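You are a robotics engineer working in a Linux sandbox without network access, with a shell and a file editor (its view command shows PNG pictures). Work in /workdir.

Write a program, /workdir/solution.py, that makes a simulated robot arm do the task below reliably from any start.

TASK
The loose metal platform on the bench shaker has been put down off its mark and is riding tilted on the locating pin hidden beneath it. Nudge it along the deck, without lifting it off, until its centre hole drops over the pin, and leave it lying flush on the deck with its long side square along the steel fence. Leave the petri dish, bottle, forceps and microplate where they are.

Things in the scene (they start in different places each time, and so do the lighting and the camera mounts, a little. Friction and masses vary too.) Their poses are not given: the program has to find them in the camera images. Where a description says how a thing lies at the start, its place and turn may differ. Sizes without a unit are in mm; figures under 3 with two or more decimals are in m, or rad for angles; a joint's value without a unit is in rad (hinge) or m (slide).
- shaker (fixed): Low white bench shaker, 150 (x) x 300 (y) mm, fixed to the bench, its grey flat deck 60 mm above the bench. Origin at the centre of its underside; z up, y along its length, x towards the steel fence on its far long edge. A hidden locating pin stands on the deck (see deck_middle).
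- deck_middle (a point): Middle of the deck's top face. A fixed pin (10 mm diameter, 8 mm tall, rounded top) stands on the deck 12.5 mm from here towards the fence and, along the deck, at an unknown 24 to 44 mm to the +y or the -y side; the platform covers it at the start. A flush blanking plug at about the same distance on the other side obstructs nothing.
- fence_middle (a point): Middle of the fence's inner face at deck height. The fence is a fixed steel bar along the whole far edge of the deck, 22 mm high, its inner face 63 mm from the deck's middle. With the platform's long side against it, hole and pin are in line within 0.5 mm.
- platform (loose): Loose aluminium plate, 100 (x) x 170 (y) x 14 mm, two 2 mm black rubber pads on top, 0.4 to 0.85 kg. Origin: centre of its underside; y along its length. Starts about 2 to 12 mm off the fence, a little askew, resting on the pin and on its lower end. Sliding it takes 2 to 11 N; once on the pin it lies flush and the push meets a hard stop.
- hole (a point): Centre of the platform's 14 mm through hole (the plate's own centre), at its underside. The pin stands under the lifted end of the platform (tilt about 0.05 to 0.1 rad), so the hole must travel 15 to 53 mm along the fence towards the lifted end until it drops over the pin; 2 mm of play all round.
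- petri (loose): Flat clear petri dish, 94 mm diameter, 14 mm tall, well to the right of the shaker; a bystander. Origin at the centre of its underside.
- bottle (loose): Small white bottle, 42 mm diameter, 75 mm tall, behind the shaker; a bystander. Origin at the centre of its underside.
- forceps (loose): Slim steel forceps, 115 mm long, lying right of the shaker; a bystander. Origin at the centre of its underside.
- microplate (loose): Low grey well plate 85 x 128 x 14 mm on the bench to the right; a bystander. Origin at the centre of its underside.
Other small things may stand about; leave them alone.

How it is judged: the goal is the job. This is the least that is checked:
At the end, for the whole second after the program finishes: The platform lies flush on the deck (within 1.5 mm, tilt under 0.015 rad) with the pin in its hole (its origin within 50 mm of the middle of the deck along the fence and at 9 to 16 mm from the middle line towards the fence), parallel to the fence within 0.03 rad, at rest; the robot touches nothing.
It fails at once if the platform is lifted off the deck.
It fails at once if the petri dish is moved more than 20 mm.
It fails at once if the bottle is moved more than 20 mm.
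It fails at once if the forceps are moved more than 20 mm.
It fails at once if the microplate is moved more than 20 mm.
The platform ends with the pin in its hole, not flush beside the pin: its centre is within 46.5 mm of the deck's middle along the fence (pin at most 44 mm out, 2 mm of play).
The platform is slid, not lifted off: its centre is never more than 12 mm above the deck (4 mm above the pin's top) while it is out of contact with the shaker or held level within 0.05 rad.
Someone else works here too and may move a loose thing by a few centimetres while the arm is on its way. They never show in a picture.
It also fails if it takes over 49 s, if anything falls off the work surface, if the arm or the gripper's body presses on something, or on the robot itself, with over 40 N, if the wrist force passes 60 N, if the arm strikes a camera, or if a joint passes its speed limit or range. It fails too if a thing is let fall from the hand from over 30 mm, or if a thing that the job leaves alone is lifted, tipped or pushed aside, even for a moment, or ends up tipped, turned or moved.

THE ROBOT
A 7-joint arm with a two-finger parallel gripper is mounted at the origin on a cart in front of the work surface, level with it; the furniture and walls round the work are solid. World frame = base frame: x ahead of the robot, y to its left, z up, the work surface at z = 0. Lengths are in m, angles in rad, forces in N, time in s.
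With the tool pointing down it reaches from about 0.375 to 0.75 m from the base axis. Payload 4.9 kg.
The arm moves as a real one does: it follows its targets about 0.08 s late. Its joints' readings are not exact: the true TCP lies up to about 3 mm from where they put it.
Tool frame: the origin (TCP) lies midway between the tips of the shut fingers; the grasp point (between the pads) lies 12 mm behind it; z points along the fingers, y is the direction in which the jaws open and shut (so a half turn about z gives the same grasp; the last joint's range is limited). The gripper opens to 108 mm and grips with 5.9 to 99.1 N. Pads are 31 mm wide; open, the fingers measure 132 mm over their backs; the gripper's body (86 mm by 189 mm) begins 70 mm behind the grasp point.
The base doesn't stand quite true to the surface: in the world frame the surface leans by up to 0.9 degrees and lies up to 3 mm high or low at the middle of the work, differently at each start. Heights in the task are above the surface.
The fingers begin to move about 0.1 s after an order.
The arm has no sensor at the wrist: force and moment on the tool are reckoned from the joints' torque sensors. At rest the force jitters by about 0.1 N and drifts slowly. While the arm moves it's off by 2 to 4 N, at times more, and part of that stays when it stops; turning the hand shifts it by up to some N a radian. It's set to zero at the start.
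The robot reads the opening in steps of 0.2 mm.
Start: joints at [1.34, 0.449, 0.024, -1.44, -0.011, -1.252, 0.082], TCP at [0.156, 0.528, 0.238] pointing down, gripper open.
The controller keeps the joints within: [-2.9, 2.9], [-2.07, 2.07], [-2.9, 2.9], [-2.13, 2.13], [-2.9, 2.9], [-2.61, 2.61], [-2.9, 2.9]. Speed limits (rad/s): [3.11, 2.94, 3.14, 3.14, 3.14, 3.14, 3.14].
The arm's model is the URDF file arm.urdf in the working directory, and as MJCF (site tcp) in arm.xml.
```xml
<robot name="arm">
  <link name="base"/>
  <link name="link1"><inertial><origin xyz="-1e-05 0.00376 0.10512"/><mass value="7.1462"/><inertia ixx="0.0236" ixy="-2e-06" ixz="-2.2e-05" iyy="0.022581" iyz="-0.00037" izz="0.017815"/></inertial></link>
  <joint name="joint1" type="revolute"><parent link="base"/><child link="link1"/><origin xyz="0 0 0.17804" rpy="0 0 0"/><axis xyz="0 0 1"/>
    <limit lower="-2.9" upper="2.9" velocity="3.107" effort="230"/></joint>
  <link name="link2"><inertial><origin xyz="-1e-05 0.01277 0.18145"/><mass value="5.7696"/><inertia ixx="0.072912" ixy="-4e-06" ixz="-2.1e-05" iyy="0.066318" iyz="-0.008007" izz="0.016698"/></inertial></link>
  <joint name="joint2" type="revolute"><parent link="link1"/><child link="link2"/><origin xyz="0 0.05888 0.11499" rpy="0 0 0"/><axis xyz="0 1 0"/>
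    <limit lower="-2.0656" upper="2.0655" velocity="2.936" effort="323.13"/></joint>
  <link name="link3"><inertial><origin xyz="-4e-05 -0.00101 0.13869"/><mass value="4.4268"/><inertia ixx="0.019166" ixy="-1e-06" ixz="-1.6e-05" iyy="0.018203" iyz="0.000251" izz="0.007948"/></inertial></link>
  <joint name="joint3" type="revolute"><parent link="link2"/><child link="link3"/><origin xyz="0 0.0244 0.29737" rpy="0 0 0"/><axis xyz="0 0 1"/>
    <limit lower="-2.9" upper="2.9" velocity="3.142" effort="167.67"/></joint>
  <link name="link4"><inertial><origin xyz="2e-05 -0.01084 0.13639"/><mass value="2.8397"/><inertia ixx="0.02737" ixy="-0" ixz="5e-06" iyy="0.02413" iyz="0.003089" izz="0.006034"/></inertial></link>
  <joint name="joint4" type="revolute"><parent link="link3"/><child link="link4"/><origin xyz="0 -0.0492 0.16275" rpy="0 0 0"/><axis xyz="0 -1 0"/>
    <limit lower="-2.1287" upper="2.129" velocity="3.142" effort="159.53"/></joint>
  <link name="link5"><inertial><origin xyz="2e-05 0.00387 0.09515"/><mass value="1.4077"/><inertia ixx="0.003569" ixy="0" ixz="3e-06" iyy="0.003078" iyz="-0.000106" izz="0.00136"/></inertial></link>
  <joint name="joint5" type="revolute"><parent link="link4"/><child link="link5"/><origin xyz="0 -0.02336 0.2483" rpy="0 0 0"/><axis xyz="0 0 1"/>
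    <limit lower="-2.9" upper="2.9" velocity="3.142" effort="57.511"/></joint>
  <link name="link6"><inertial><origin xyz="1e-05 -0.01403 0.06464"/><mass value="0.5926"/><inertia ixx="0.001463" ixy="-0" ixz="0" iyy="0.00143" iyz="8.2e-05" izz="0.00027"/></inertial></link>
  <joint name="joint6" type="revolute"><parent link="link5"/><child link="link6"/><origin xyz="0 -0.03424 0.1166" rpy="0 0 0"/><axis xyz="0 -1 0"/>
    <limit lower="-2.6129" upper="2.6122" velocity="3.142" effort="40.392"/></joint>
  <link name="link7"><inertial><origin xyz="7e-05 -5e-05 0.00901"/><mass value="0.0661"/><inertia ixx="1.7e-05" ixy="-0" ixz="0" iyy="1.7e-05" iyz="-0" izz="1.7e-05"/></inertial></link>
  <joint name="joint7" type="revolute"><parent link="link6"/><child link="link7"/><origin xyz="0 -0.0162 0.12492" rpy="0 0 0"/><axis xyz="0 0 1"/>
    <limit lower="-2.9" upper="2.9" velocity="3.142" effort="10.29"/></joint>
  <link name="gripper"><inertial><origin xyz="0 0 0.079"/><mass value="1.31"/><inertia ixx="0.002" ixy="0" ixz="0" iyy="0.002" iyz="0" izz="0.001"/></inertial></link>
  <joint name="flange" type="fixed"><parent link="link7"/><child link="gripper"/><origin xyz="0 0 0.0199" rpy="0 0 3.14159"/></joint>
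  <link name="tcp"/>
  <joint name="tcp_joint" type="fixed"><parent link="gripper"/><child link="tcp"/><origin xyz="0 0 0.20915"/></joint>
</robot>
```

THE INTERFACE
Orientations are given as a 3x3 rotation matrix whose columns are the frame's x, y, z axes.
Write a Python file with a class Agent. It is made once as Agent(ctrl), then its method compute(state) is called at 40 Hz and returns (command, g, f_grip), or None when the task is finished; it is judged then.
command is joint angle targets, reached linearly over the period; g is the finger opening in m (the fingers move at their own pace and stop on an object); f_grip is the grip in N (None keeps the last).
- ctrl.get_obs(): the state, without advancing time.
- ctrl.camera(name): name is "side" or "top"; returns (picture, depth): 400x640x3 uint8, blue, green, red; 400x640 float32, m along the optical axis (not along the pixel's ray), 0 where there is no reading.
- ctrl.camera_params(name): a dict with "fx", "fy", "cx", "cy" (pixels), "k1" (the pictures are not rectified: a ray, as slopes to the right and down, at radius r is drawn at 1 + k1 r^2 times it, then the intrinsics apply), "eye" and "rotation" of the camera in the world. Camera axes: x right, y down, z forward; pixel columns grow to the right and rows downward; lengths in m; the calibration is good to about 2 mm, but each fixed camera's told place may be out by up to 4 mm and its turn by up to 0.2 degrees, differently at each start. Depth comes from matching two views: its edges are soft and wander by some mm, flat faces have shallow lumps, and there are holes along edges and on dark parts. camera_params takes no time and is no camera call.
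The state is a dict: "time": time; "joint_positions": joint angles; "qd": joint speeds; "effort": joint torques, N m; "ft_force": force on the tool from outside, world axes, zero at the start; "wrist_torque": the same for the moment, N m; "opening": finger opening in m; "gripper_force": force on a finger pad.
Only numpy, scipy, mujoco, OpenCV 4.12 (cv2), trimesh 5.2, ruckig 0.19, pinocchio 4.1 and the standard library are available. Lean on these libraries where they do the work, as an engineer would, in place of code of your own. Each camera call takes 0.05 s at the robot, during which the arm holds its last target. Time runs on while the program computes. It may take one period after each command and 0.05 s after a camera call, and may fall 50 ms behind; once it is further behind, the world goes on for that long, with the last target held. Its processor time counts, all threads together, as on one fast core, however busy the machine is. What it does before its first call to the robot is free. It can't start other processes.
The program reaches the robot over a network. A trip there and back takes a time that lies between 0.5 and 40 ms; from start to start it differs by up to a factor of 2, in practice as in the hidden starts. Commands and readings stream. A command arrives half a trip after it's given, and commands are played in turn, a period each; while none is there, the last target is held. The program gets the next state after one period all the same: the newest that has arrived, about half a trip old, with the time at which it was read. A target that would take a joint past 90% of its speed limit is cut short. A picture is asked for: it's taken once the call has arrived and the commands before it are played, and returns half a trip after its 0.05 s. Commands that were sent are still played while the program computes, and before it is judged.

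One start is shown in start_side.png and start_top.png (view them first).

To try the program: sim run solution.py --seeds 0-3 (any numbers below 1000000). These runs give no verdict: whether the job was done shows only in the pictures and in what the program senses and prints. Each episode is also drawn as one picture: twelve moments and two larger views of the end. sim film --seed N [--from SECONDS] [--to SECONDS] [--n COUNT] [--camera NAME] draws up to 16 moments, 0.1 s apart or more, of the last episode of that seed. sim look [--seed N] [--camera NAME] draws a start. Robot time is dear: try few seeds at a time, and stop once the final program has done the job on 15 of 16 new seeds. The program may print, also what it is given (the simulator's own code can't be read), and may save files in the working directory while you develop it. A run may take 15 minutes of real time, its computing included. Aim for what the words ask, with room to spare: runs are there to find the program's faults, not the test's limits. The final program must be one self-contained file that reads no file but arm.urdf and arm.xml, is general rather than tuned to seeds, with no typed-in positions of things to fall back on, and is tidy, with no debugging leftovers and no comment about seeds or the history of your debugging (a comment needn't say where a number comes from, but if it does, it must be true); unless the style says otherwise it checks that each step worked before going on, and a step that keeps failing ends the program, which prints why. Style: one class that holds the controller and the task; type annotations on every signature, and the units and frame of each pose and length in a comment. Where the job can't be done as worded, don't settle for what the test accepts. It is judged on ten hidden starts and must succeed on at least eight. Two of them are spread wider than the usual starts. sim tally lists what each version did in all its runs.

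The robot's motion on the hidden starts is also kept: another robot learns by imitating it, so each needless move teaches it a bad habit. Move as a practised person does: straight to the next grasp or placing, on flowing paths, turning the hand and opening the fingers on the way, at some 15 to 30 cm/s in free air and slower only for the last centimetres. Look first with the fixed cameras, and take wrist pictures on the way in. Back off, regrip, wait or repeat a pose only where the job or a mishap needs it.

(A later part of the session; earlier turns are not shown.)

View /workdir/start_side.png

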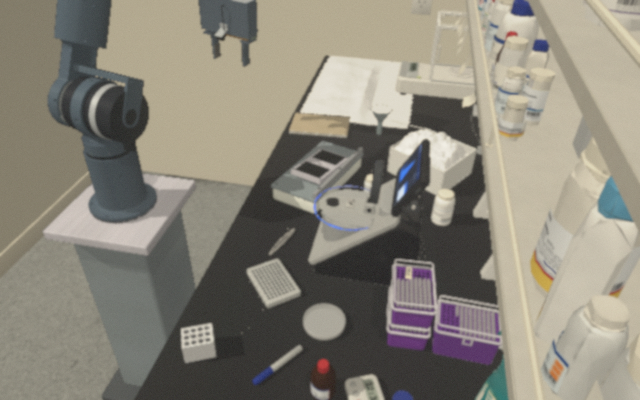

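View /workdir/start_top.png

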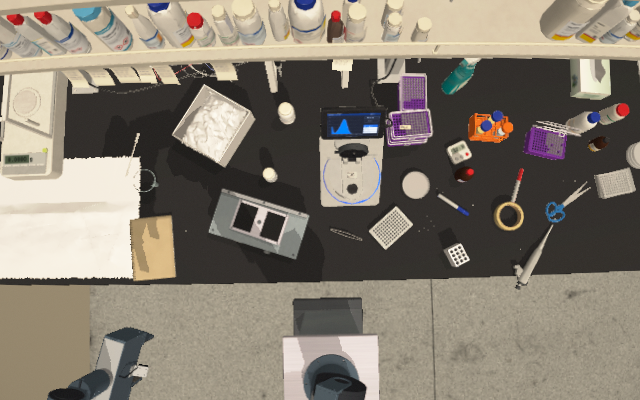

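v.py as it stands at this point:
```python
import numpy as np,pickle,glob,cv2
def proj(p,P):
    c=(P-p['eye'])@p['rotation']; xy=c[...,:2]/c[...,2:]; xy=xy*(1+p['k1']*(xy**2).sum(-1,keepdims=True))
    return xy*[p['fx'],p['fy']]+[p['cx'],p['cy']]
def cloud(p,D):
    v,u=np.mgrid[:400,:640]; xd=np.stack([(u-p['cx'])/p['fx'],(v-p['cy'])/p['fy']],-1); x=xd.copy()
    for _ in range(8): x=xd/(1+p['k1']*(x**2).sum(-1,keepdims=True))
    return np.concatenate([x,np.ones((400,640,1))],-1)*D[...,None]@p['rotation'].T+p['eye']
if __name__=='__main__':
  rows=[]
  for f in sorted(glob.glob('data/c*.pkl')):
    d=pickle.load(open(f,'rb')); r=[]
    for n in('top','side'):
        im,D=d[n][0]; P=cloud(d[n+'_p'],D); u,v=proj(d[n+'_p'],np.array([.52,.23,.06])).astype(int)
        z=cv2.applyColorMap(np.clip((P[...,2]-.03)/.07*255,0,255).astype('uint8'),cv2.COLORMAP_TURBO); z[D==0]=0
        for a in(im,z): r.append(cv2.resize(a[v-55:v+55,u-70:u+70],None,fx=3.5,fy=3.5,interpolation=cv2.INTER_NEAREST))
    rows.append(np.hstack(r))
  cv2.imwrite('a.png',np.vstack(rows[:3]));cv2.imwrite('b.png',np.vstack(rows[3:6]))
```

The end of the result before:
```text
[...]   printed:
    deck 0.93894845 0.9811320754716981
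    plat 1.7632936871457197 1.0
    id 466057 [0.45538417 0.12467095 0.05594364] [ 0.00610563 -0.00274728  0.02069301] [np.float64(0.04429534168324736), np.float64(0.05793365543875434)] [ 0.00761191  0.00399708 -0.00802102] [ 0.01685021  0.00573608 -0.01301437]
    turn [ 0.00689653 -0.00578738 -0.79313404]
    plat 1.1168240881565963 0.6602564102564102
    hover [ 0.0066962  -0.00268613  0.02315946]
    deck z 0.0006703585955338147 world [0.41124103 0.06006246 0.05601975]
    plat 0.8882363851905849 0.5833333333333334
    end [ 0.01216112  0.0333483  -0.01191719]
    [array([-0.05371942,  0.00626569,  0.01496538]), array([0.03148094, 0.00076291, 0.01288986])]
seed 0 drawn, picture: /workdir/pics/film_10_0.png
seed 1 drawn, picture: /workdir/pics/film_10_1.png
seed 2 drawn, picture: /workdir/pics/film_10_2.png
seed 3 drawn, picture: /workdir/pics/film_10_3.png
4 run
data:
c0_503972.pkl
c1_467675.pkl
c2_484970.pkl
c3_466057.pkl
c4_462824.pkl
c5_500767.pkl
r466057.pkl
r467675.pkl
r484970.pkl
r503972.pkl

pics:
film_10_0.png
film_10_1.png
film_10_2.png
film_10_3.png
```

```bash
cd /workdir; python -c "import matplotlib; print(1)"; cat > pl.py <<'E'
import pickle,sys,numpy as np,cv2
from v import proj
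def plot(fs,out,skip=('app',)):
  rows=[]
  for f in fs:
    d=pickle.load(open(f,'rb')); L=[l for l in d['log'] if l[0] not in skip]
    W,H=1800,330; im=np.full((H,W,3),255,'uint8'); t=np.array([l[1] for l in L]); X=((t-t[0])/(t[-1]-t[0])*(W-1))
    def ln(y,c): cv2.polylines(im,[np.c_[X,H/2-y*5].astype('i4')],False,c,1,cv2.LINE_AA)
    for g in range(-30,31,10): ln(X*0+g,(215,215,215))
    F=np.array([l[4] for l in L]); E=np.array([l[2]-l[3] for l in L])*1e3
    for i,c in enumerate([(0,0,255),(0,160,0),(255,0,0)]): ln(F[:,i],c)
    ln(np.array([l[5] for l in L]),(0,0,0))
    for i,c in enumerate([(170,170,255),(140,220,140),(255,180,180)]): ln(E[:,i]*5,c)
    for i in range(len(L)):
        if i==0 or L[i][0]!=L[i-1][0]: cv2.line(im,(int(X[i]),0),(int(X[i]),H),(150,150,150)); cv2.putText(im,'%s %.1f'%(L[i][0],t[i]),(int(X[i]),15+15*(i%3)),0,.45,(0,0,0))
    cv2.putText(im,f,(5,H-8),0,.5,(0,0,0)); rows.append(im)
  cv2.imwrite(out,np.vstack(rows))
def pics(fs,out):
  rows=[]
  for f in fs:
    d=pickle.load(open(f,'rb')); r=[]
    for k,v in d['pics'].items():
        if k[-1]=='0': continue
        u,w=proj(v,d['o']).astype(int); r.append(cv2.resize(v['grey'][w-60:w+50,u-70:u+70],None,fx=3.3,fy=3.3,interpolation=cv2.INTER_CUBIC))
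    rows.append(np.hstack(r))
  cv2.imwrite(out,np.vstack(rows))
if __name__=='__main__': plot(sys.argv[1:],'a.png'); pics(sys.argv[1:],'b.png')
E
python pl.py data/r484970.pkl data/r503972.pkl data/r467675.pkl data/r466057.pkl
```

View /workdir/a.png

View /workdir/b.png

View /workdir/pics/film_10_2.png

```text
Traceback (most recent call last):
  File "<string>", line 1, in <module>
    import matplotlib; print(1)
    ^^^^^^^^^^^^^^^^^
ModuleNotFoundError: No module named 'matplotlib'
[ WARN:0@0.263] global loadsave.cpp:1063 imwrite_ Unsupported depth image for selected encoder is fallbacked to CV_8U.
```

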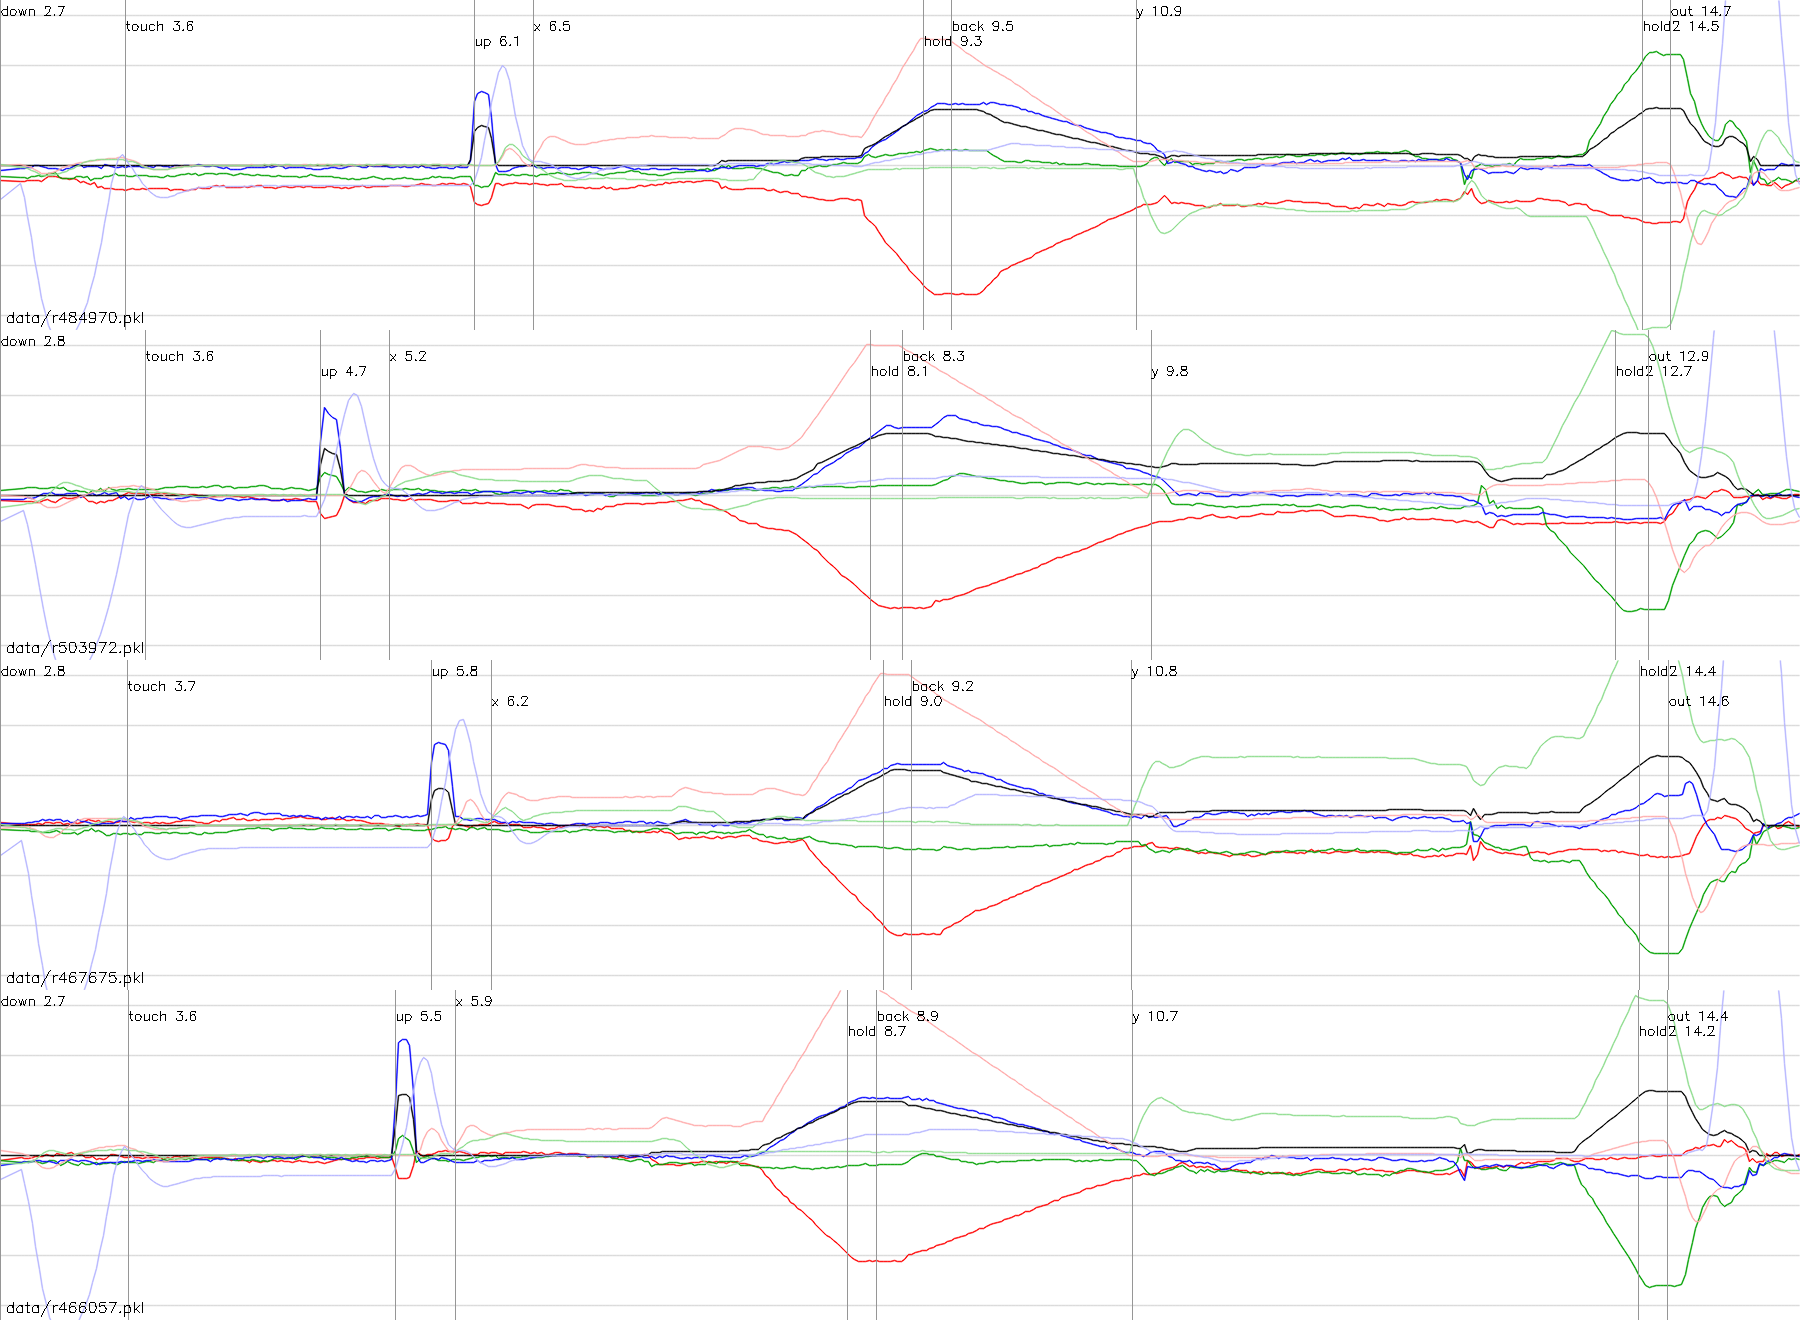

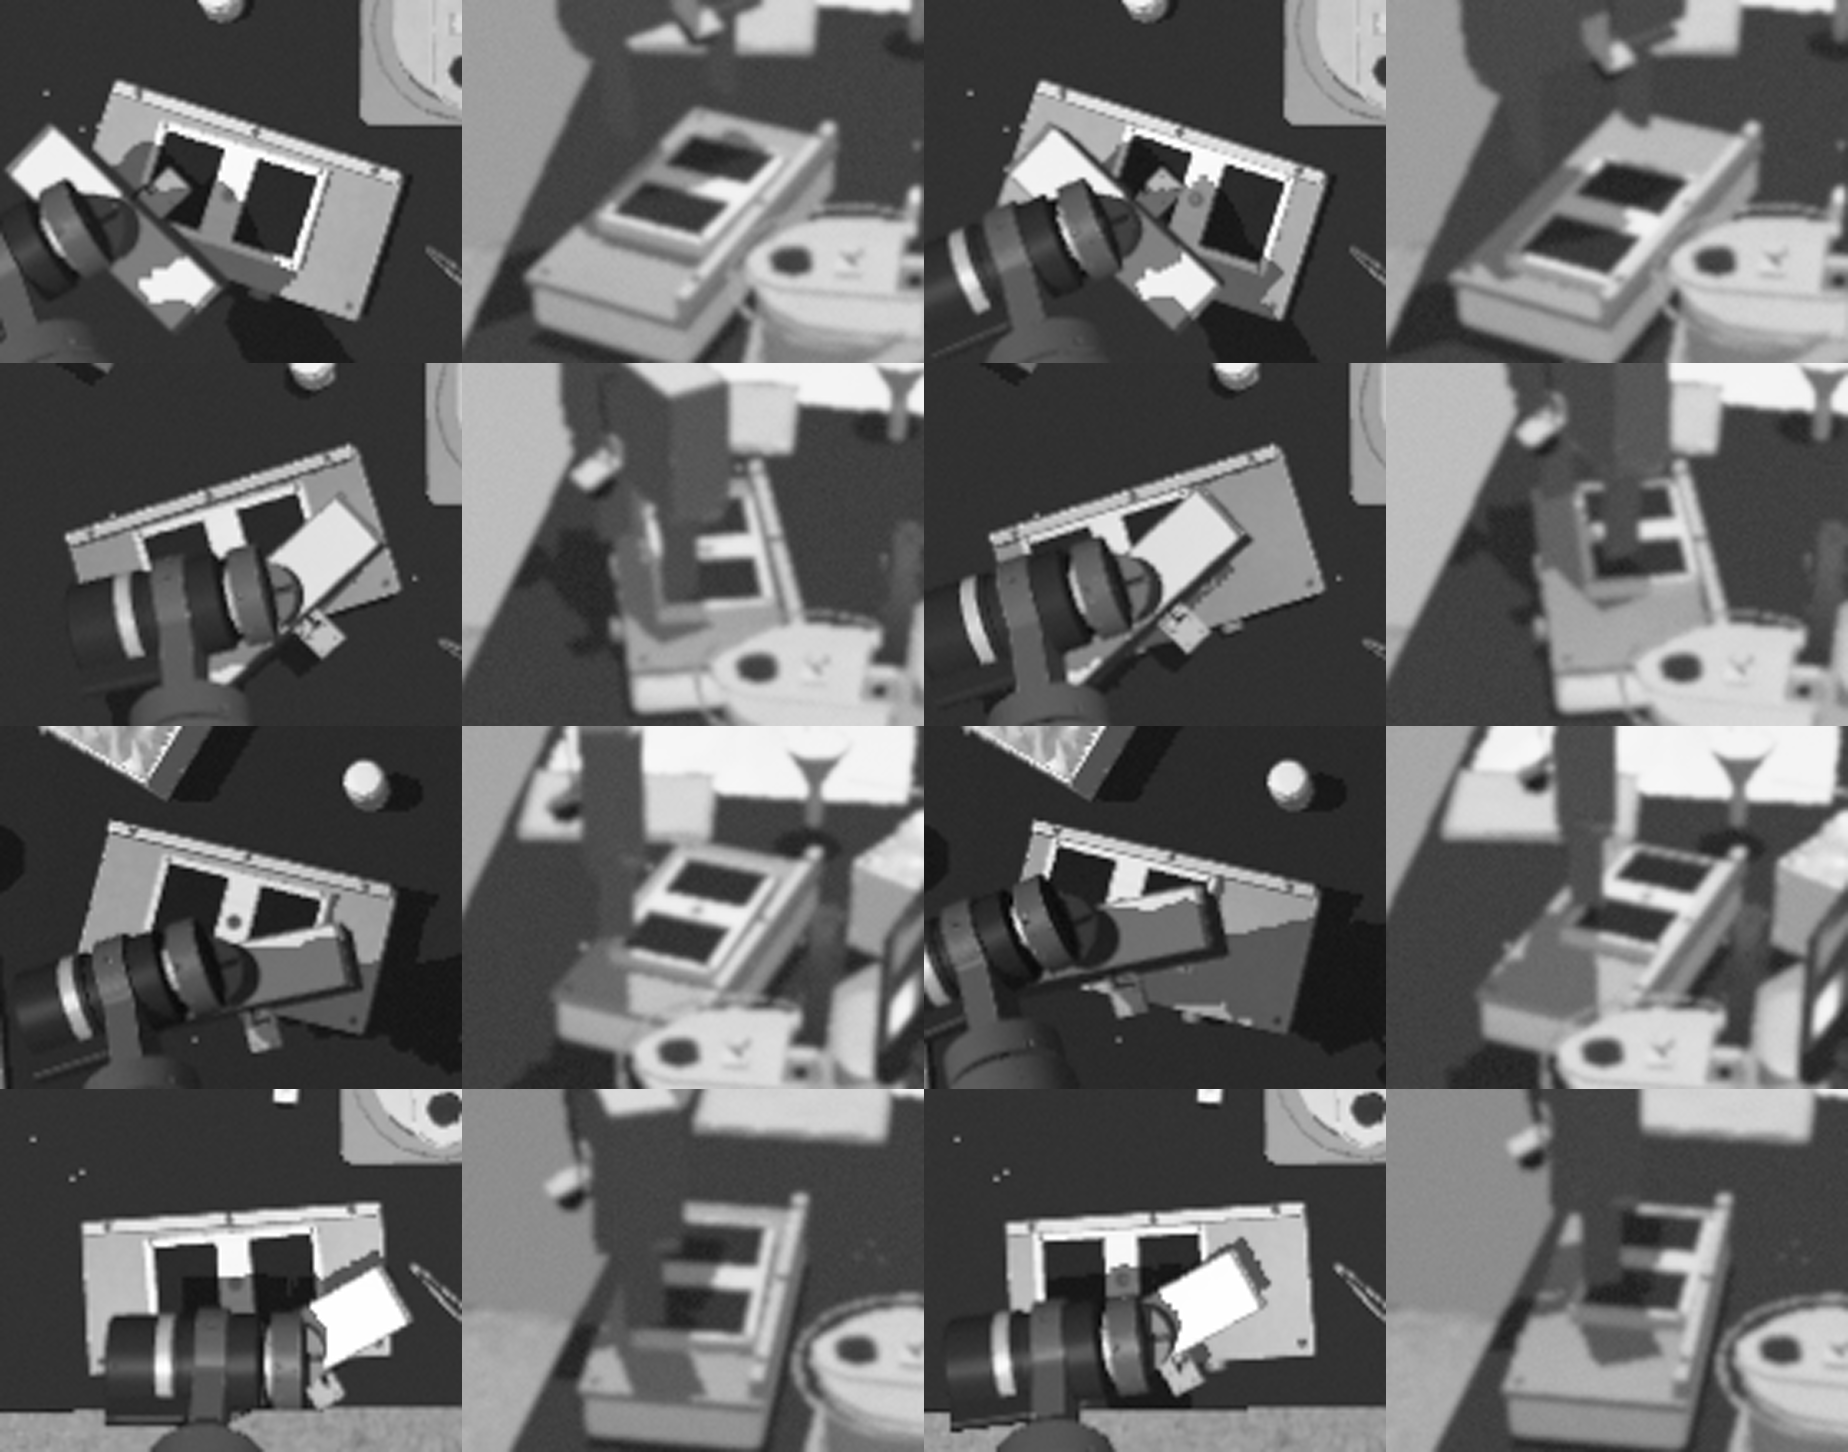

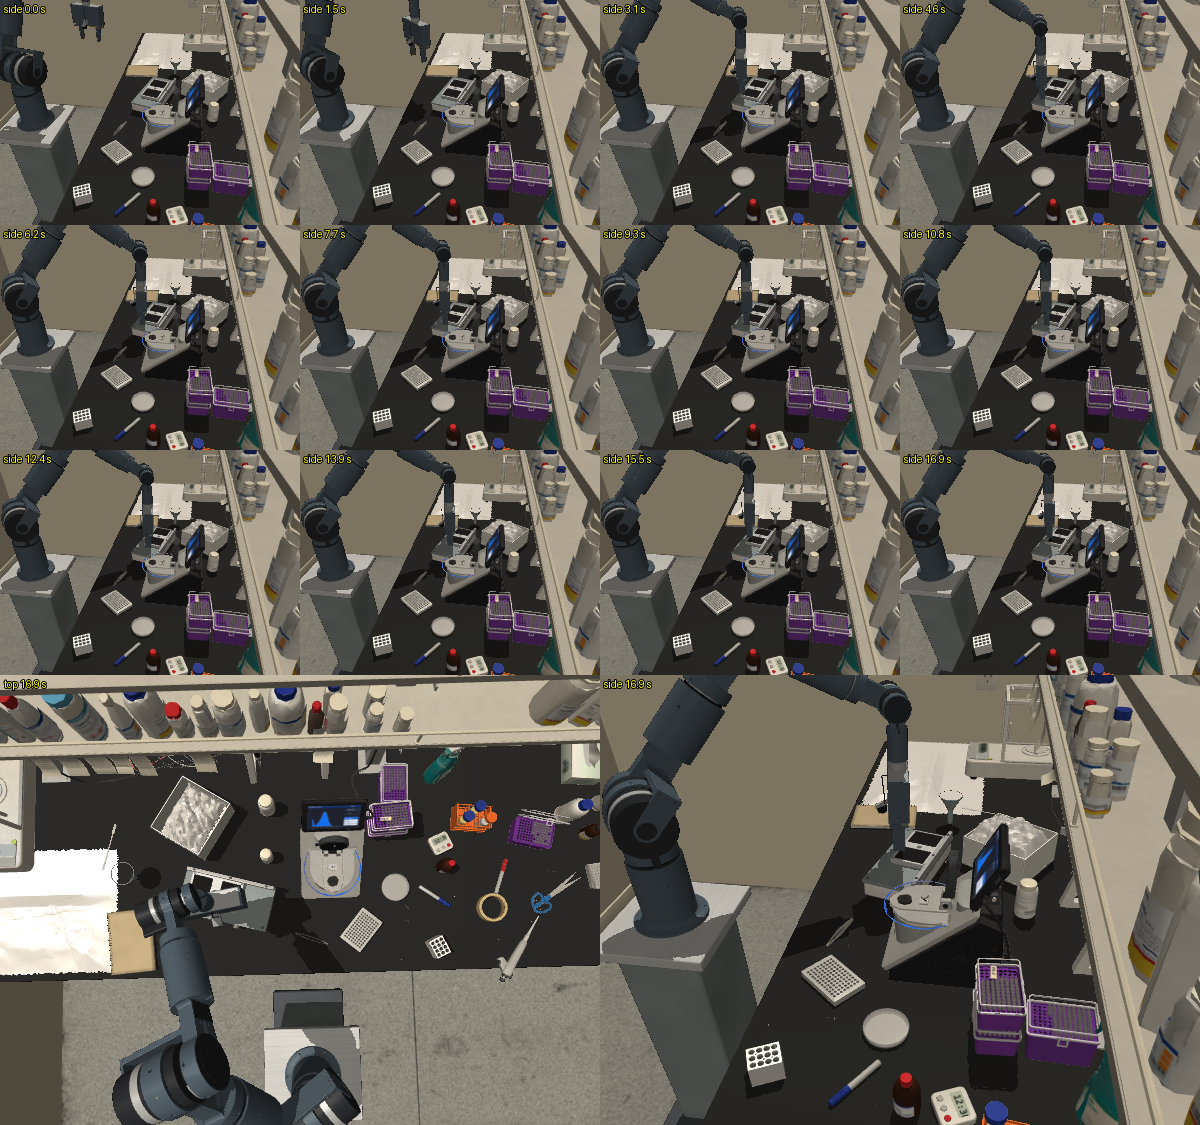

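```bash
cd /workdir; cat > solution.py <<'E'
"""Seat the shaker's platform on its locating pin.

The open fingers straddle the near corner of the platform's low end. The side finger nudges the
platform against the fence, the end finger slides it along until the pin stops it, and the side
finger squares it up. The fixed cameras find the platform first and check the result last.

Units are m, rad, N and s. Frames:
  world     the robot's base frame.
  deck      origin in the middle of the deck's top face, x to the fence, y along it, z up.
  platform  origin in the middle of the plate, x across it towards the fence, y along it, z as deck.
A planar pose is (x in m, y in m, yaw in rad).
"""
from typing import Any, Callable, Generator, Optional

import cv2
import mujoco
import numpy as np
from scipy.interpolate import BPoly
from scipy.ndimage import map_coordinates
from scipy.optimize import least_squares
from scipy.spatial.transform import Rotation

Array = np.ndarray
View = dict[str, Any]
Command = tuple[Array, float, float]
Steps = Generator[Command, None, Any]

DT = 0.025  # s, control period
X, Y, Z = np.eye(3)

# Shaker, m, in the deck frame.
DECK_HALF = np.array([0.075, 0.150])
DECK_HEIGHT = 0.060  # above the bench
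FENCE_X, FENCE_HEIGHT = 0.063, 0.022
PIN_NEAR, PIN_FAR, PIN_PLAY = 0.024, 0.044, 0.002  # along y, on either side

# Platform, m, in the platform frame.
PLATE_HALF = np.array([0.050, 0.085])
PAD_HALF, PAD_Y = np.array([0.041, 0.031]), 0.047  # the black pads, measured in the top picture
PAD_TOP = 0.016  # above the deck when flush
SEATED_X = FENCE_X - PLATE_HALF[0]  # deck frame, the platform's middle when against the fence

# Hand.
MID_REACH = 0.56  # m, from the base axis
OPENING, FINGER_WIDTH = 0.100, 0.031  # m
GRIP = 60.0  # N, so that pushing does not move the fingers
JAW_ANGLE = np.radians(25)  # to the fence: each finger then meets its face near the middle
CLEARANCE = 0.012  # m, from each finger to the platform on the way down
HOVER_HEIGHT, PUSH_HEIGHT, LOOK_HEIGHT = 0.045, 0.005, 0.100  # m, fingertips above the deck
LOOK_DISTANCE = 0.18  # m, how far the hand withdraws to clear the cameras' view

# Motion and force.
AIR_SPEED, DESCENT_SPEED, PUSH_SPEED = 0.28, 0.07, 0.03  # m/s
ACCELERATION = 0.6  # m/s^2
ADMITTANCE = 0.0015  # m/s per N
TOUCH = 0.3  # N on a finger pad
FIRM = 15.0  # N, more than sliding the platform takes
ATTEMPTS = 3
LAST_START = 35.0  # s, the latest time at which an attempt still fits in


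class Agent:
    """The arm's controller and the task; the task is a generator of one command per period."""

    def __init__(self, ctrl: Any) -> None:
        self.ctrl = ctrl
        self.model = mujoco.MjModel.from_xml_path("arm.xml")
        self.data = mujoco.MjData(self.model)
        self.deck_kernels = {yaw: self.deck_kernel(yaw) for yaw in np.radians(np.arange(-87, 90, 3))}
        self.platform_kernels = {yaw: self.platform_kernel(yaw) for yaw in np.linspace(-0.3, 0.3, 11)}
        self.pad_edges = [np.vstack(part) for part in zip(
            *(self.outline(PAD_HALF, y, PAD_TOP + 0.002, 0.003) for y in (-PAD_Y, PAD_Y)))]
        self.deck_origin, self.deck_axes = np.zeros(3), np.eye(3)  # m and axes, world
        self.state: dict[str, Any] = {}
        self.joints = np.zeros(7)  # rad, commanded
        self.tip = np.zeros(3)  # m, deck frame, commanded TCP
        self.velocity = np.zeros(3)  # m/s, deck frame, commanded
        self.hand = np.eye(3)  # commanded tool axes, world
        self.force_bias = np.zeros(3)  # N, world, the reading while the fingers touch nothing
        self.steps = self.task()

    def compute(self, state: dict[str, Any]) -> Optional[Command]:
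        self.state = state
        if not self.touching():
            self.force_bias += 0.2 * (state["ft_force"] - self.force_bias)
        try:
            return next(self.steps, None)
        except RuntimeError as error:
            print(f"Stopped: {error}.")
            return None

    # ---------------------------------------------------------------- task

    def task(self) -> Steps:
        """Look, push, withdraw and check; try again from what is then seen if the check fails."""
        views = self.look()
        self.find_deck(views)
        self.joints = np.array(self.state["joint_positions"])
        position, self.hand = self.forward(self.joints)
        self.tip = self.to_deck(position)
        home = self.tip.copy()  # m, deck frame
        pose, tilt = self.survey(views)
        for _ in range(ATTEMPTS):
            heading = float(np.sign(tilt))  # along the deck's y, towards the lifted end
            fault = yield from self.reach(pose, heading)
            if fault is None:
                fault = yield from self.seat(heading)
            yield from self.withdraw(home, heading)
            pose, tilt = self.survey(self.look())
            fault = fault or self.check_seated(pose, tilt)
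            if fault is None:
                print(f"Seated {1000 * pose[1]:+.0f} mm along the deck, {pose[2]:+.3f} rad to the fence.")
                return
            print(f"Not seated: {fault}.")
            if self.state["time"] > LAST_START:
                break
        raise RuntimeError(f"no attempts left; in the last one {fault}")

    def reach(self, pose: Array, heading: float) -> Steps:
        """Lower the fingers round the corner of the platform at a planar pose (deck frame).

        Returns None, or what went wrong.
        """
        hover = self.hover_point(pose, heading)
        bend = 0.4 * (hover - self.tip)
        path = self.curve([self.tip, self.tip + bend * [1, 1, 0], hover + 0.4 * abs(bend[2]) * Z + 0.03 * Z, hover])
        yield from self.follow(path, AIR_SPEED, DESCENT_SPEED, self.hand_turn(heading * JAW_ANGLE, hover))

        seen = self.find_platform(self.snap("top"))
        if seen is None or np.linalg.norm(self.hover_point(seen, heading) - hover) > CLEARANCE / 3:
            return "the platform was no longer where it had been seen"

        def descent() -> Array:
            return -Z * min(DESCENT_SPEED, 0.003 + 5.0 * (self.tip[2] - PUSH_HEIGHT))

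        yield from self.glide(descent, lambda: self.touching() or self.tip[2] <= PUSH_HEIGHT)
        if self.touching():
            landed = self.to_deck(self.forward(self.state["joint_positions"])[0])[2]  # m
            self.velocity = np.zeros(3)
            yield from self.glide(lambda: PUSH_SPEED * Z, lambda: self.tip[2] > landed + 0.003)
            if landed > 2 * PUSH_HEIGHT:
                return "a finger came down on the platform"
        return None

    def seat(self, heading: float) -> Steps:
        """Push the platform to the fence, along it onto the pin, and square. Returns None or the fault."""
        along = heading * Y
        overrun = CLEARANCE + 0.005  # m, for the errors of camera and arm, and the arm's give
        limit = self.corner_grip(heading) + [SEATED_X, heading * (PIN_FAR + PIN_PLAY), 0.0] + overrun * (X + along)
        for name, direction, gap in (("fence", X, 0.0), ("pin", along, 0.003), ("fence", X, 0.003)):
            stopped = yield from self.push(direction, limit)
            yield from self.ease_off(direction, gap)
            if not stopped:
                return f"the push did not meet the {name}"
        return None

    def withdraw(self, home: Array, heading: float) -> Steps:
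        """Rise clear of the platform and move out of the cameras' way, towards home (deck frame, m)."""
        clear = self.tip + [-0.004, -0.004 * heading, 0.025]
        away = (home - clear) * [1, 1, 0]
        away *= LOOK_DISTANCE / np.linalg.norm(away)
        end = np.r_[(clear + away)[:2], LOOK_HEIGHT]
        path = np.vstack([np.linspace(self.tip, clear, 20, endpoint=False),
                          self.curve([clear, clear + 1.5 * (clear - self.tip), end - 0.5 * away, end])])
        yield from self.follow(path, AIR_SPEED, 0.0, np.zeros(3))

    @staticmethod
    def check_seated(pose: Array, tilt: float) -> Optional[str]:
        """None if the planar pose (deck frame) and tilt (rad) are those of a seated platform, else the fault."""
        if abs(tilt) > 0.03:
            return f"the platform is tilted by {tilt:+.3f} rad"
        if not PIN_NEAR - 0.006 < abs(pose[1]) < PIN_FAR + 0.006:
            return "the hole is not where the pin can be"
        if abs(pose[0] - SEATED_X) > 0.004 or abs(pose[2]) > 0.02:
            return "the platform is not square along the fence"
        return None

    @staticmethod
    def corner_grip(heading: float) -> Array:
        """TCP (platform frame, m) at which the fingers' leading edges touch the low end and the near side."""
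        c, s = np.cos(JAW_ANGLE), np.sin(JAW_ANGLE)
        x, y = -PLATE_HALF + OPENING / 2 * np.array([s, c]) - FINGER_WIDTH / 2 * np.array([c, s])
        return np.array([x, heading * y, 0.0])

    def hover_point(self, pose: Array, heading: float) -> Array:
        """TCP (deck frame, m) from which the fingers can go down beside the platform at a planar pose."""
        return self.place(pose, self.corner_grip(heading) - CLEARANCE * (X + heading * Y)) + HOVER_HEIGHT * Z

    # ---------------------------------------------------------------- motion

    def touching(self) -> bool:
        return self.state["gripper_force"] > TOUCH

    def resistance(self, direction: Array) -> float:
        """Force (N) against the tool's moving in a deck-frame direction."""
        return float((self.force_bias - self.state["ft_force"]) @ self.deck_axes @ direction)

    def push(self, direction: Array, limit: Array) -> Steps:
        """Push in a direction until firmly stopped (True) or past the limit point (False); deck frame, m."""
        def velocity() -> Array:
            return direction * min(PUSH_SPEED, ADMITTANCE * (1.5 * FIRM - self.resistance(direction)))

        yield from self.glide(velocity, lambda: self.resistance(direction) > FIRM or (self.tip - limit) @ direction > 0)
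        return self.resistance(direction) > FIRM

    def ease_off(self, direction: Array, gap: float) -> Steps:
        """Take back a push in a deck-frame direction until the finger is free, then by a gap (m) more."""
        def velocity() -> Array:
            return -direction * min(PUSH_SPEED, 0.003 + 5.0 * gap + 2 * ADMITTANCE * self.state["gripper_force"])

        start = self.tip.copy()
        yield from self.glide(velocity, lambda: not self.touching() or (start - self.tip) @ direction > 0.008)
        free = self.tip.copy()
        yield from self.glide(velocity, lambda: (free - self.tip) @ direction >= gap - self.velocity @ -direction * 0.1)

    def glide(self, velocity: Callable[[], Array], done: Callable[[], bool]) -> Steps:
        """Move at a velocity (deck frame, m/s), blended from the present one, until done."""
        deadline = self.state["time"] + 8.0
        while not done():
            if self.state["time"] > deadline:
                raise RuntimeError("the hand makes no headway")
            self.velocity = self.velocity + 0.5 * (velocity() - self.velocity)
            yield self.command(self.tip + self.velocity * DT, self.hand)

    def follow(self, path: Array, top_speed: float, end_speed: float, turn: Array) -> Steps:
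        """Run along a path (deck frame, m) at speeds in m/s, turning the hand by a rotation vector (world, rad)."""
        marks = np.r_[0.0, np.cumsum(np.linalg.norm(np.diff(path, axis=0), axis=1))]
        top_speed = min(top_speed, marks[-1] / max(np.linalg.norm(turn), 1e-6))  # about 1 rad/s for the hand
        hand, speed, covered = self.hand, np.linalg.norm(self.velocity), 0.0
        while covered < marks[-1]:
            braking = np.sqrt(end_speed**2 + ACCELERATION * (marks[-1] - covered))
            speed = min(speed + ACCELERATION * DT, top_speed, braking)
            covered = min(covered + speed * DT, marks[-1])
            share = 0.5 - 0.5 * np.cos(np.pi * covered / marks[-1])
            point = np.array([np.interp(covered, marks, axis) for axis in path.T])
            yield self.command(point, Rotation.from_rotvec(share * turn).as_matrix() @ hand)
        self.velocity = end_speed * (path[-1] - path[-2]) / (marks[-1] - marks[-2])

    @staticmethod
    def curve(controls: list[Array]) -> Array:
        """Points (m) along the Bezier curve with the given control points (m)."""
        return BPoly(np.array(controls)[:, None], [0, 1])(np.linspace(0, 1, 200))

    def hand_turn(self, yaw: float, goal: Array) -> Array:
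        """Least rotation (world, rad) that the last joint allows to jaws at yaw (rad) at a goal (deck frame, m)."""
        here, there = self.to_world(self.tip), self.to_world(goal)
        swing = np.arctan2(there[1], there[0]) - np.arctan2(here[1], here[0])
        hands = [self.deck_axes @ self.turn(yaw + half) @ np.diag([1.0, -1.0, -1.0]) for half in (0.0, np.pi)]
        turns = [Rotation.from_matrix(hand @ self.hand.T).as_rotvec() for hand in hands]
        return min(turns, key=lambda turn: (abs(self.joints[6] + swing - turn[2]) > 2.5, abs(turn[2])))

    def forward(self, joints: Array) -> tuple[Array, Array]:
        """TCP position (m) and axes in the world frame at the joint angles (rad)."""
        self.data.qpos[:] = joints
        mujoco.mj_kinematics(self.model, self.data)
        mujoco.mj_comPos(self.model, self.data)
        site = self.data.site("tcp")
        return site.xpos.copy(), site.xmat.reshape(3, 3).copy()

    def command(self, tip: Array, hand: Array) -> Command:
        """The command for a TCP position (deck frame, m) and tool axes (world), by damped least squares."""
        self.tip, self.hand = tip, hand
        low, high = (self.model.jnt_range + [0.03, -0.03]).T
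        weights = np.array([1.0, 1.0, 1.0, 0.2, 0.2, 0.2])  # at a joint limit the hand tilts before it strays
        jacobian = np.zeros((6, 7))
        for _ in range(3):
            position, axes = self.forward(self.joints)
            mujoco.mj_jacSite(self.model, self.data, jacobian[:3], jacobian[3:], self.model.site("tcp").id)
            error = weights * np.r_[self.to_world(tip) - position, Rotation.from_matrix(hand @ axes.T).as_rotvec()]
            free = np.ones(7, bool)
            for _ in range(2):
                terms = weights[:, None] * jacobian * free
                joints = self.joints + terms.T @ np.linalg.solve(terms @ terms.T + 1e-5 * np.eye(6), error)
                free &= ~(((self.joints <= low) & (joints < low)) | ((self.joints >= high) & (joints > high)))
            self.joints = np.clip(joints, low, high)
        return self.joints, OPENING, GRIP

    # ---------------------------------------------------------------- frames

    @staticmethod
    def turn(yaw: float) -> Array:
        """Rotation matrix about z by yaw (rad)."""
        return Rotation.from_rotvec(yaw * Z).as_matrix()

    @classmethod
    def place(cls, pose: Array, points: Array) -> Array:
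        """Points (m) of a frame at the planar pose, in that frame's parent."""
        return points @ cls.turn(pose[2]).T + [pose[0], pose[1], 0.0]

    def to_world(self, points: Array) -> Array:
        """Deck-frame points (m) in the world frame."""
        return points @ self.deck_axes.T + self.deck_origin

    def to_deck(self, points: Array) -> Array:
        """World points (m) in the deck frame."""
        return (points - self.deck_origin) @ self.deck_axes

    def set_deck(self, pose: Array, bench: Array) -> None:
        """Put the deck frame at a planar pose (world) over the bench plane z = a x + b y + c (world, m)."""
        self.deck_origin = np.array([pose[0], pose[1], bench @ [pose[0], pose[1], 1.0] + DECK_HEIGHT])
        self.deck_axes = Rotation.from_rotvec([bench[1], -bench[0], 0.0]).as_matrix() @ self.turn(pose[2])

    # ---------------------------------------------------------------- finding things

    def find_deck(self, views: list[View]) -> None:
        """Set the deck frame from the shaker's footprint in the top depth map, refined on its edges."""
        top = views[0]
        planes = [self.bench_plane(view) for view in views]
        # The cameras' heights are less sure than the bench's own, which is near z = 0 mid-reach.
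        bench = np.mean(planes, axis=0)
        bench[2] -= 0.6 * bench @ [MID_REACH, 0.0, 1.0]

        x, y = np.mgrid[0.2:0.95:0.005, -0.75:0.75:0.005]
        level = planes[0][0] * x + planes[0][1] * y + planes[0][2] + DECK_HEIGHT + 0.01
        pixels, depth = self.project(top, np.stack([x, y, level], axis=-1))
        at_level = np.abs(depth - map_coordinates(top["depth"], pixels, order=0)) < 0.022
        pose, score = self.match(at_level, x, y, self.deck_kernels, x > 0)
        if score < 0.55:
            raise RuntimeError("the shaker is not to be seen")
        self.set_deck(pose, bench)

        points, normals = self.outline(DECK_HALF, 0.0, 0.0, 0.004)
        points[points[:, 0] > FENCE_X, 2] = FENCE_HEIGHT
        step, share = self.fit_edges(top, np.zeros(3), points, -normals)
        if share < 0.35:
            raise RuntimeError("the shaker's edges are not to be seen")
        self.set_deck(pose + self.turn(pose[2]) @ step, bench)

    def find_platform(self, view: View) -> Optional[Array]:
        """The platform's planar pose in the deck frame, from its pads; None if they are not found."""
        x, y = np.mgrid[-50:41, -85:86] * 0.002
        grey, hidden = self.sample(view, self.to_world(np.stack([x, y, np.full_like(x, PAD_TOP)], axis=-1)))
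        dark, bright = np.percentile(grey[~hidden], [5, 90])
        tone = np.clip(2 * (grey - dark) / (bright - dark) - 1, -1, 1) * ~hidden
        on_deck = (x > -0.05) & (x < SEATED_X + 0.005) & (np.abs(y) < 0.08)
        pose, _ = self.match(tone, x, y, self.platform_kernels, on_deck)
        pose, share = self.fit_edges(view, pose, *self.pad_edges)
        return pose if share > 0.15 else None

    def survey(self, views: list[View]) -> tuple[Array, float]:
        """The platform's planar pose (deck frame) and its tilt (rad, positive if the +y end is up)."""
        pose = self.find_platform(views[0])
        if pose is None:
            raise RuntimeError("the platform is not to be seen on the deck")
        x, y = np.mgrid[-0.036:0.0361:0.003, -0.072:0.0721:0.003]
        face = self.to_world(self.place(pose, np.stack([x, y, np.full_like(x, PAD_TOP)], axis=-1)))
        slopes, weights = [], []
        for view in views:
            pixels = np.rint(self.project(view, face)[0]).astype(int).reshape(2, -1)
            points = self.to_deck(self.cloud(view, *pixels))
            points = points[np.abs(points[:, 2] - PAD_TOP) < 0.025]
            if len(points) > 100:
                slopes.append(self.fit_plane(points)[1])
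                weights.append(len(points) * np.var(points[:, 1]))
        if not slopes:
            raise RuntimeError("the platform's tilt is not to be seen")
        return pose, float(np.average(slopes, weights=weights))

    def bench_plane(self, view: View) -> Array:
        """The bench within the arm's reach as a camera sees it: z = a x + b y + c (world, m)."""
        points = self.cloud(view, *np.mgrid[:400:3, :640:3].reshape(2, -1))
        reach = np.hypot(points[:, 0], points[:, 1])
        return self.fit_plane(points[(np.abs(points[:, 2]) < 0.025) & (points[:, 0] > 0.35) & (reach < 0.9)])

    @classmethod
    def deck_kernel(cls, yaw: float) -> Array:
        """Template (5 mm cells) of the shaker's footprint at a yaw (rad), with a free strip round it."""
        grid = np.mgrid[-37:38, -37:38].transpose(1, 2, 0) * 0.005
        outside = np.max(np.abs(grid @ cls.turn(yaw)[:2, :2]) - DECK_HALF, axis=-1)
        box, strip = outside < 0, (outside > 0.004) & (outside < 0.02)
        return box / box.sum() - 0.6 * strip / strip.sum()

    @classmethod
    def platform_kernel(cls, yaw: float) -> Array:
        """Template (2 mm cells) of the bright plate and its dark pads at a yaw (rad)."""
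        grid = np.mgrid[-37:38, -48:49].transpose(1, 2, 0) * 0.002
        local = np.abs(grid @ cls.turn(yaw)[:2, :2])
        pads = np.all(np.abs(local - [0.0, PAD_Y]) < PAD_HALF, axis=-1)
        metal = np.all(local < PLATE_HALF, axis=-1) & ~pads
        return metal / metal.sum() - pads / pads.sum()

    @staticmethod
    def match(image: Array, x: Array, y: Array, kernels: dict[float, Array], allowed: Array) -> tuple[Array, float]:
        """Planar pose and score of the best template on an image whose cells lie at x, y (m)."""
        candidates = []
        for yaw, kernel in kernels.items():
            scores = cv2.filter2D(image.astype(np.float32), -1, kernel, borderType=cv2.BORDER_CONSTANT)[allowed]
            best = scores.argmax()
            candidates.append((scores[best], x[allowed][best], y[allowed][best], yaw))
        score, *pose = max(candidates)
        return np.array(pose), float(score)

    @staticmethod
    def outline(half: Array, y: float, z: float, spacing: float) -> tuple[Array, Array]:
        """Points (m) along the sides of a level rectangle about (0, y, z), and their outward normals."""
        points, normals = [], []
        for normal, side in ((X, Y), (-X, Y), (Y, X), (-Y, X)):
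            reach = half @ side[:2] - 0.006
            for along in np.linspace(-reach, reach, int(2 * reach / spacing)):
                points.append(normal * np.r_[half, 0.0] + along * side + [0.0, y, z])
                normals.append(normal)
        return np.array(points), np.array(normals)

    def fit_edges(self, view: View, pose: Array, points: Array, normals: Array) -> tuple[Array, float]:
        """Refine the planar pose (deck frame) of a thing whose edges get brighter along their normals.

        Points (m) and normals are in the thing's frame. Also returns the share of them that fit.
        """
        lever = points[:, 0] * normals[:, 1] - points[:, 1] * normals[:, 0]
        for reach in (0.009, 0.005):
            offsets = np.arange(-reach, reach + 1e-6, 0.0005)
            scans = self.place(pose, points[:, None] + offsets[:, None] * normals[:, None])
            grey, hidden = self.sample(view, self.to_world(scans))
            rise = np.diff(grey, axis=1)
            found = ~hidden.any(axis=1) & (rise.max(axis=1) > 2.0)
            if found.sum() < 10:
                return pose, 0.0
            weight = np.clip(rise - 0.4 * rise.max(axis=1, keepdims=True), 0, None)[found]
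            shift = weight @ (offsets[1:] + offsets[:-1]) / 2 / weight.sum(axis=1)
            terms = np.c_[normals[:, :2], lever][found]
            fit = least_squares(lambda step: terms @ step - shift, np.zeros(3), lambda _: terms,
                                loss="cauchy", f_scale=0.001, x_scale=[1, 1, 10], ftol=1e-4)
            pose = pose + self.turn(pose[2]) @ fit.x
        return pose, np.sum(np.abs(fit.fun) < 0.002) / len(points)

    @staticmethod
    def fit_plane(points: Array) -> Array:
        """(a, b, c) of the plane z = a x + b y + c (m) through most of the points."""
        terms = np.c_[points[:, :2], np.ones(len(points))]
        keep = np.ones(len(points), bool)
        for tolerance in (0.015, 0.008, 0.005, 0.005):
            plane = np.linalg.lstsq(terms[keep], points[keep, 2], rcond=None)[0]
            keep = np.abs(terms @ plane - points[:, 2]) < tolerance
        return plane

    # ---------------------------------------------------------------- cameras

    def look(self) -> list[View]:
        return [self.snap("top"), self.snap("side")]

    def snap(self, name: str) -> View:
        """A camera's parameters together with a new grey picture and depth map (m)."""
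        picture, depth = self.ctrl.camera(name)
        grey = cv2.cvtColor(picture, cv2.COLOR_BGR2GRAY).astype(np.float32)
        return dict(self.ctrl.camera_params(name), grey=grey, depth=depth)

    @staticmethod
    def project(view: View, points: Array) -> tuple[Array, Array]:
        """Pixels (row and column on the first axis) and depths (m) of world points (m)."""
        local = (points - view["eye"]) @ view["rotation"]
        x, y = local[..., 0] / local[..., 2], local[..., 1] / local[..., 2]
        gain = 1 + view["k1"] * (x * x + y * y)
        return np.stack([y * gain * view["fy"] + view["cy"], x * gain * view["fx"] + view["cx"]]), local[..., 2]

    @staticmethod
    def cloud(view: View, rows: Array, columns: Array) -> Array:
        """World points (m) seen at those of the given pixels that have a depth reading."""
        depth = map_coordinates(view["depth"], [rows, columns], order=0)
        valid = depth > 0
        matrix = np.array([[view["fx"], 0, view["cx"]], [0, view["fy"], view["cy"]], [0, 0, 1]])
        pixels = np.c_[columns, rows].astype(float)[:, None]
        rays = cv2.undistortPoints(pixels, matrix, np.array([view["k1"], 0, 0, 0]))[:, 0]
        return (np.c_[rays, np.ones(len(rays))] * depth[:, None])[valid] @ view["rotation"].T + view["eye"]

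    def sample(self, view: View, points: Array) -> tuple[Array, Array]:
        """Brightness at world points (m), and whether something stands well in front of each."""
        pixels, depth = self.project(view, points)
        seen = map_coordinates(view["depth"], pixels, order=0)
        return map_coordinates(view["grey"], pixels, order=1), (seen > 0) & (seen < depth - 0.03)
E
cat > tail.py <<'E'

import pickle
Base=Agent
class Agent(Base):
    def __init__(s,c): super().__init__(c); s.log=[]; s.pics={}; s.phase='app'; s.n=0
    def snap(s,n):
        v=super().snap(n); s.n+=n=='top'; s.pics[n+str(s.n-1)]=v; return v
    def find_platform(s,v):
        p=super().find_platform(v); print(' plat',round(s.state['time'],2),None if p is None else (p*1e3).round(1)); return p
    def survey(s,v):
        r=super().survey(v); print(' tilt',round(r[1],3)); return r
    def glide(s,*a):
        if s.phase=='app': s.phase='down'
        return (yield from super().glide(*a))
    def push(s,d,l):
        s.phase='push'+'xy'[int(d[0]==0)]; r=yield from super().push(d,l); print(' ',s.phase,r,'to limit',round((l-s.tip)@d*1e3,1)); return r
    def ease_off(s,*a): s.phase='ease'; yield from super().ease_off(*a)
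    def withdraw(s,*a): s.phase='out'; yield from super().withdraw(*a); s.phase='app'
    def compute(s,st):
        c=super().compute(st)
        if c is None:
            i=int(s.pics['top0']['eye'][0]*1e6); print(' id',i,s.deck_origin.round(3),np.arctan2(s.deck_axes[1,0],s.deck_axes[0,0]).round(2))
            pickle.dump(dict(log=s.log,pics=s.pics,o=s.deck_origin,ax=s.deck_axes),open('data/r%d.pkl'%i,'wb'))
        else: s.log.append((s.phase,st['time'],s.tip.copy(),s.to_deck(s.forward(st['joint_positions'])[0]),(st['ft_force']-s.force_bias)@s.deck_axes,st['gripper_force'],st['opening'],0,s.joints.copy()))
        return c
E
cat solution.py tail.py > dev.py; sim run dev.py --seeds 1-4
```

```text
seed 1: ran (10.65 s, 0.1 s of it while the program computed)
  peaks (forces smoothed over 0.04 s; joint_speed as a share of its limit): {'wrist_N': 21.6, 'joint_speed': 0.18}
  printed:
     plat 0.0 [  6.   -3.  -18.2]
     tilt 0.056
     plat 2.62 [  6.8  -2.9 -20.3]
      pushx True to limit 8.0
      pushy True to limit 27.7
      pushx True to limit 7.5
     plat 9.23 [13.  34.2 -0.3]
     tilt -0.005
    Seated +34 mm along the deck, -0.000 rad to the fence.
     id 503972 [0.523 0.217 0.06 ] 0.29
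seed 2: ran (24.07 s, 0.13 s of it while the program computed)
  peaks (forces smoothed over 0.04 s; joint_speed as a share of its limit): {'wrist_N': 23.12, 'joint_speed': 0.4}
  printed:
     plat 0.0 [ 4.3 -1.3 -8.4]
     tilt 0.068
     plat 2.52 [  4.9  -1.1 -12.3]
      pushx True to limit 10.9
      pushy True to limit 16.5
      pushx True to limit 10.4
     plat 9.39 [13.3 40.1 -0.8]
     tilt -0.033
    Not seated: the platform is tilted by -0.033 rad.
     plat 10.75 [13.6 40.3 -6.5]
      pushx True to limit 10.9
      pushy True to limit 89.6
      pushx True to limit 11.1
     plat 16.09 [13.3 36.4 -1.4]
     tilt -0.032
    Not seated: the platform is tilted by -0.032 rad.
     plat 17.39 [13.6 36.6 -7.4]
      pushx True to limit 10.9
      pushy True to limit 89.4
      pushx True to limit 11.2
     plat 22.63 [13.4 36.4 -1.5]
     tilt -0.025
    Seated +36 mm along the deck, -0.001 rad to the fence.
     id 467675 [0.587 0.268 0.064] -0.26
seed 3: ran (10.96 s, 0.1 s of it while the program computed)
  peaks (forces smoothed over 0.04 s; joint_speed as a share of its limit): {'wrist_N': 23.55, 'joint_speed': 0.24}
  printed:
     plat 0.0 [ 6.1 -2.6 20.6]
     tilt 0.05
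     plat 2.69 [ 6.9 -2.4 21.4]
      pushx True to limit 8.2
      pushy True to limit 20.3
      pushx True to limit 7.1
     plat 9.53 [13.6 33.6  2.4]
     tilt -0.003
    Seated +34 mm along the deck, +0.002 rad to the fence.
     id 466057 [0.455 0.125 0.058] 0.05
seed 4: ran (10.25 s, 0.08 s of it while the program computed)
  peaks (forces smoothed over 0.04 s; joint_speed as a share of its limit): {'wrist_N': 24.17, 'joint_speed': 0.5}
  printed:
     plat 0.0 [ 5.6  1.  35.1]
     tilt -0.042
     plat 2.31 [ 5.6  1.1 34.4]
      pushx True to limit 5.4
      pushy True to limit 27.6
      pushx True to limit 5.0
     plat 8.82 [ 13.2 -28.5  -2.9]
     tilt -0.012
    Seated -29 mm along the deck, -0.003 rad to the fence.
     id 500767 [0.543 0.224 0.061] -0.27
seed 1 drawn, picture: /workdir/pics/film_14_1.png
seed 2 drawn, picture: /workdir/pics/film_14_2.png
seed 3 drawn, picture: /workdir/pics/film_14_3.png
seed 4 drawn, picture: /workdir/pics/film_14_4.png
4 run
```

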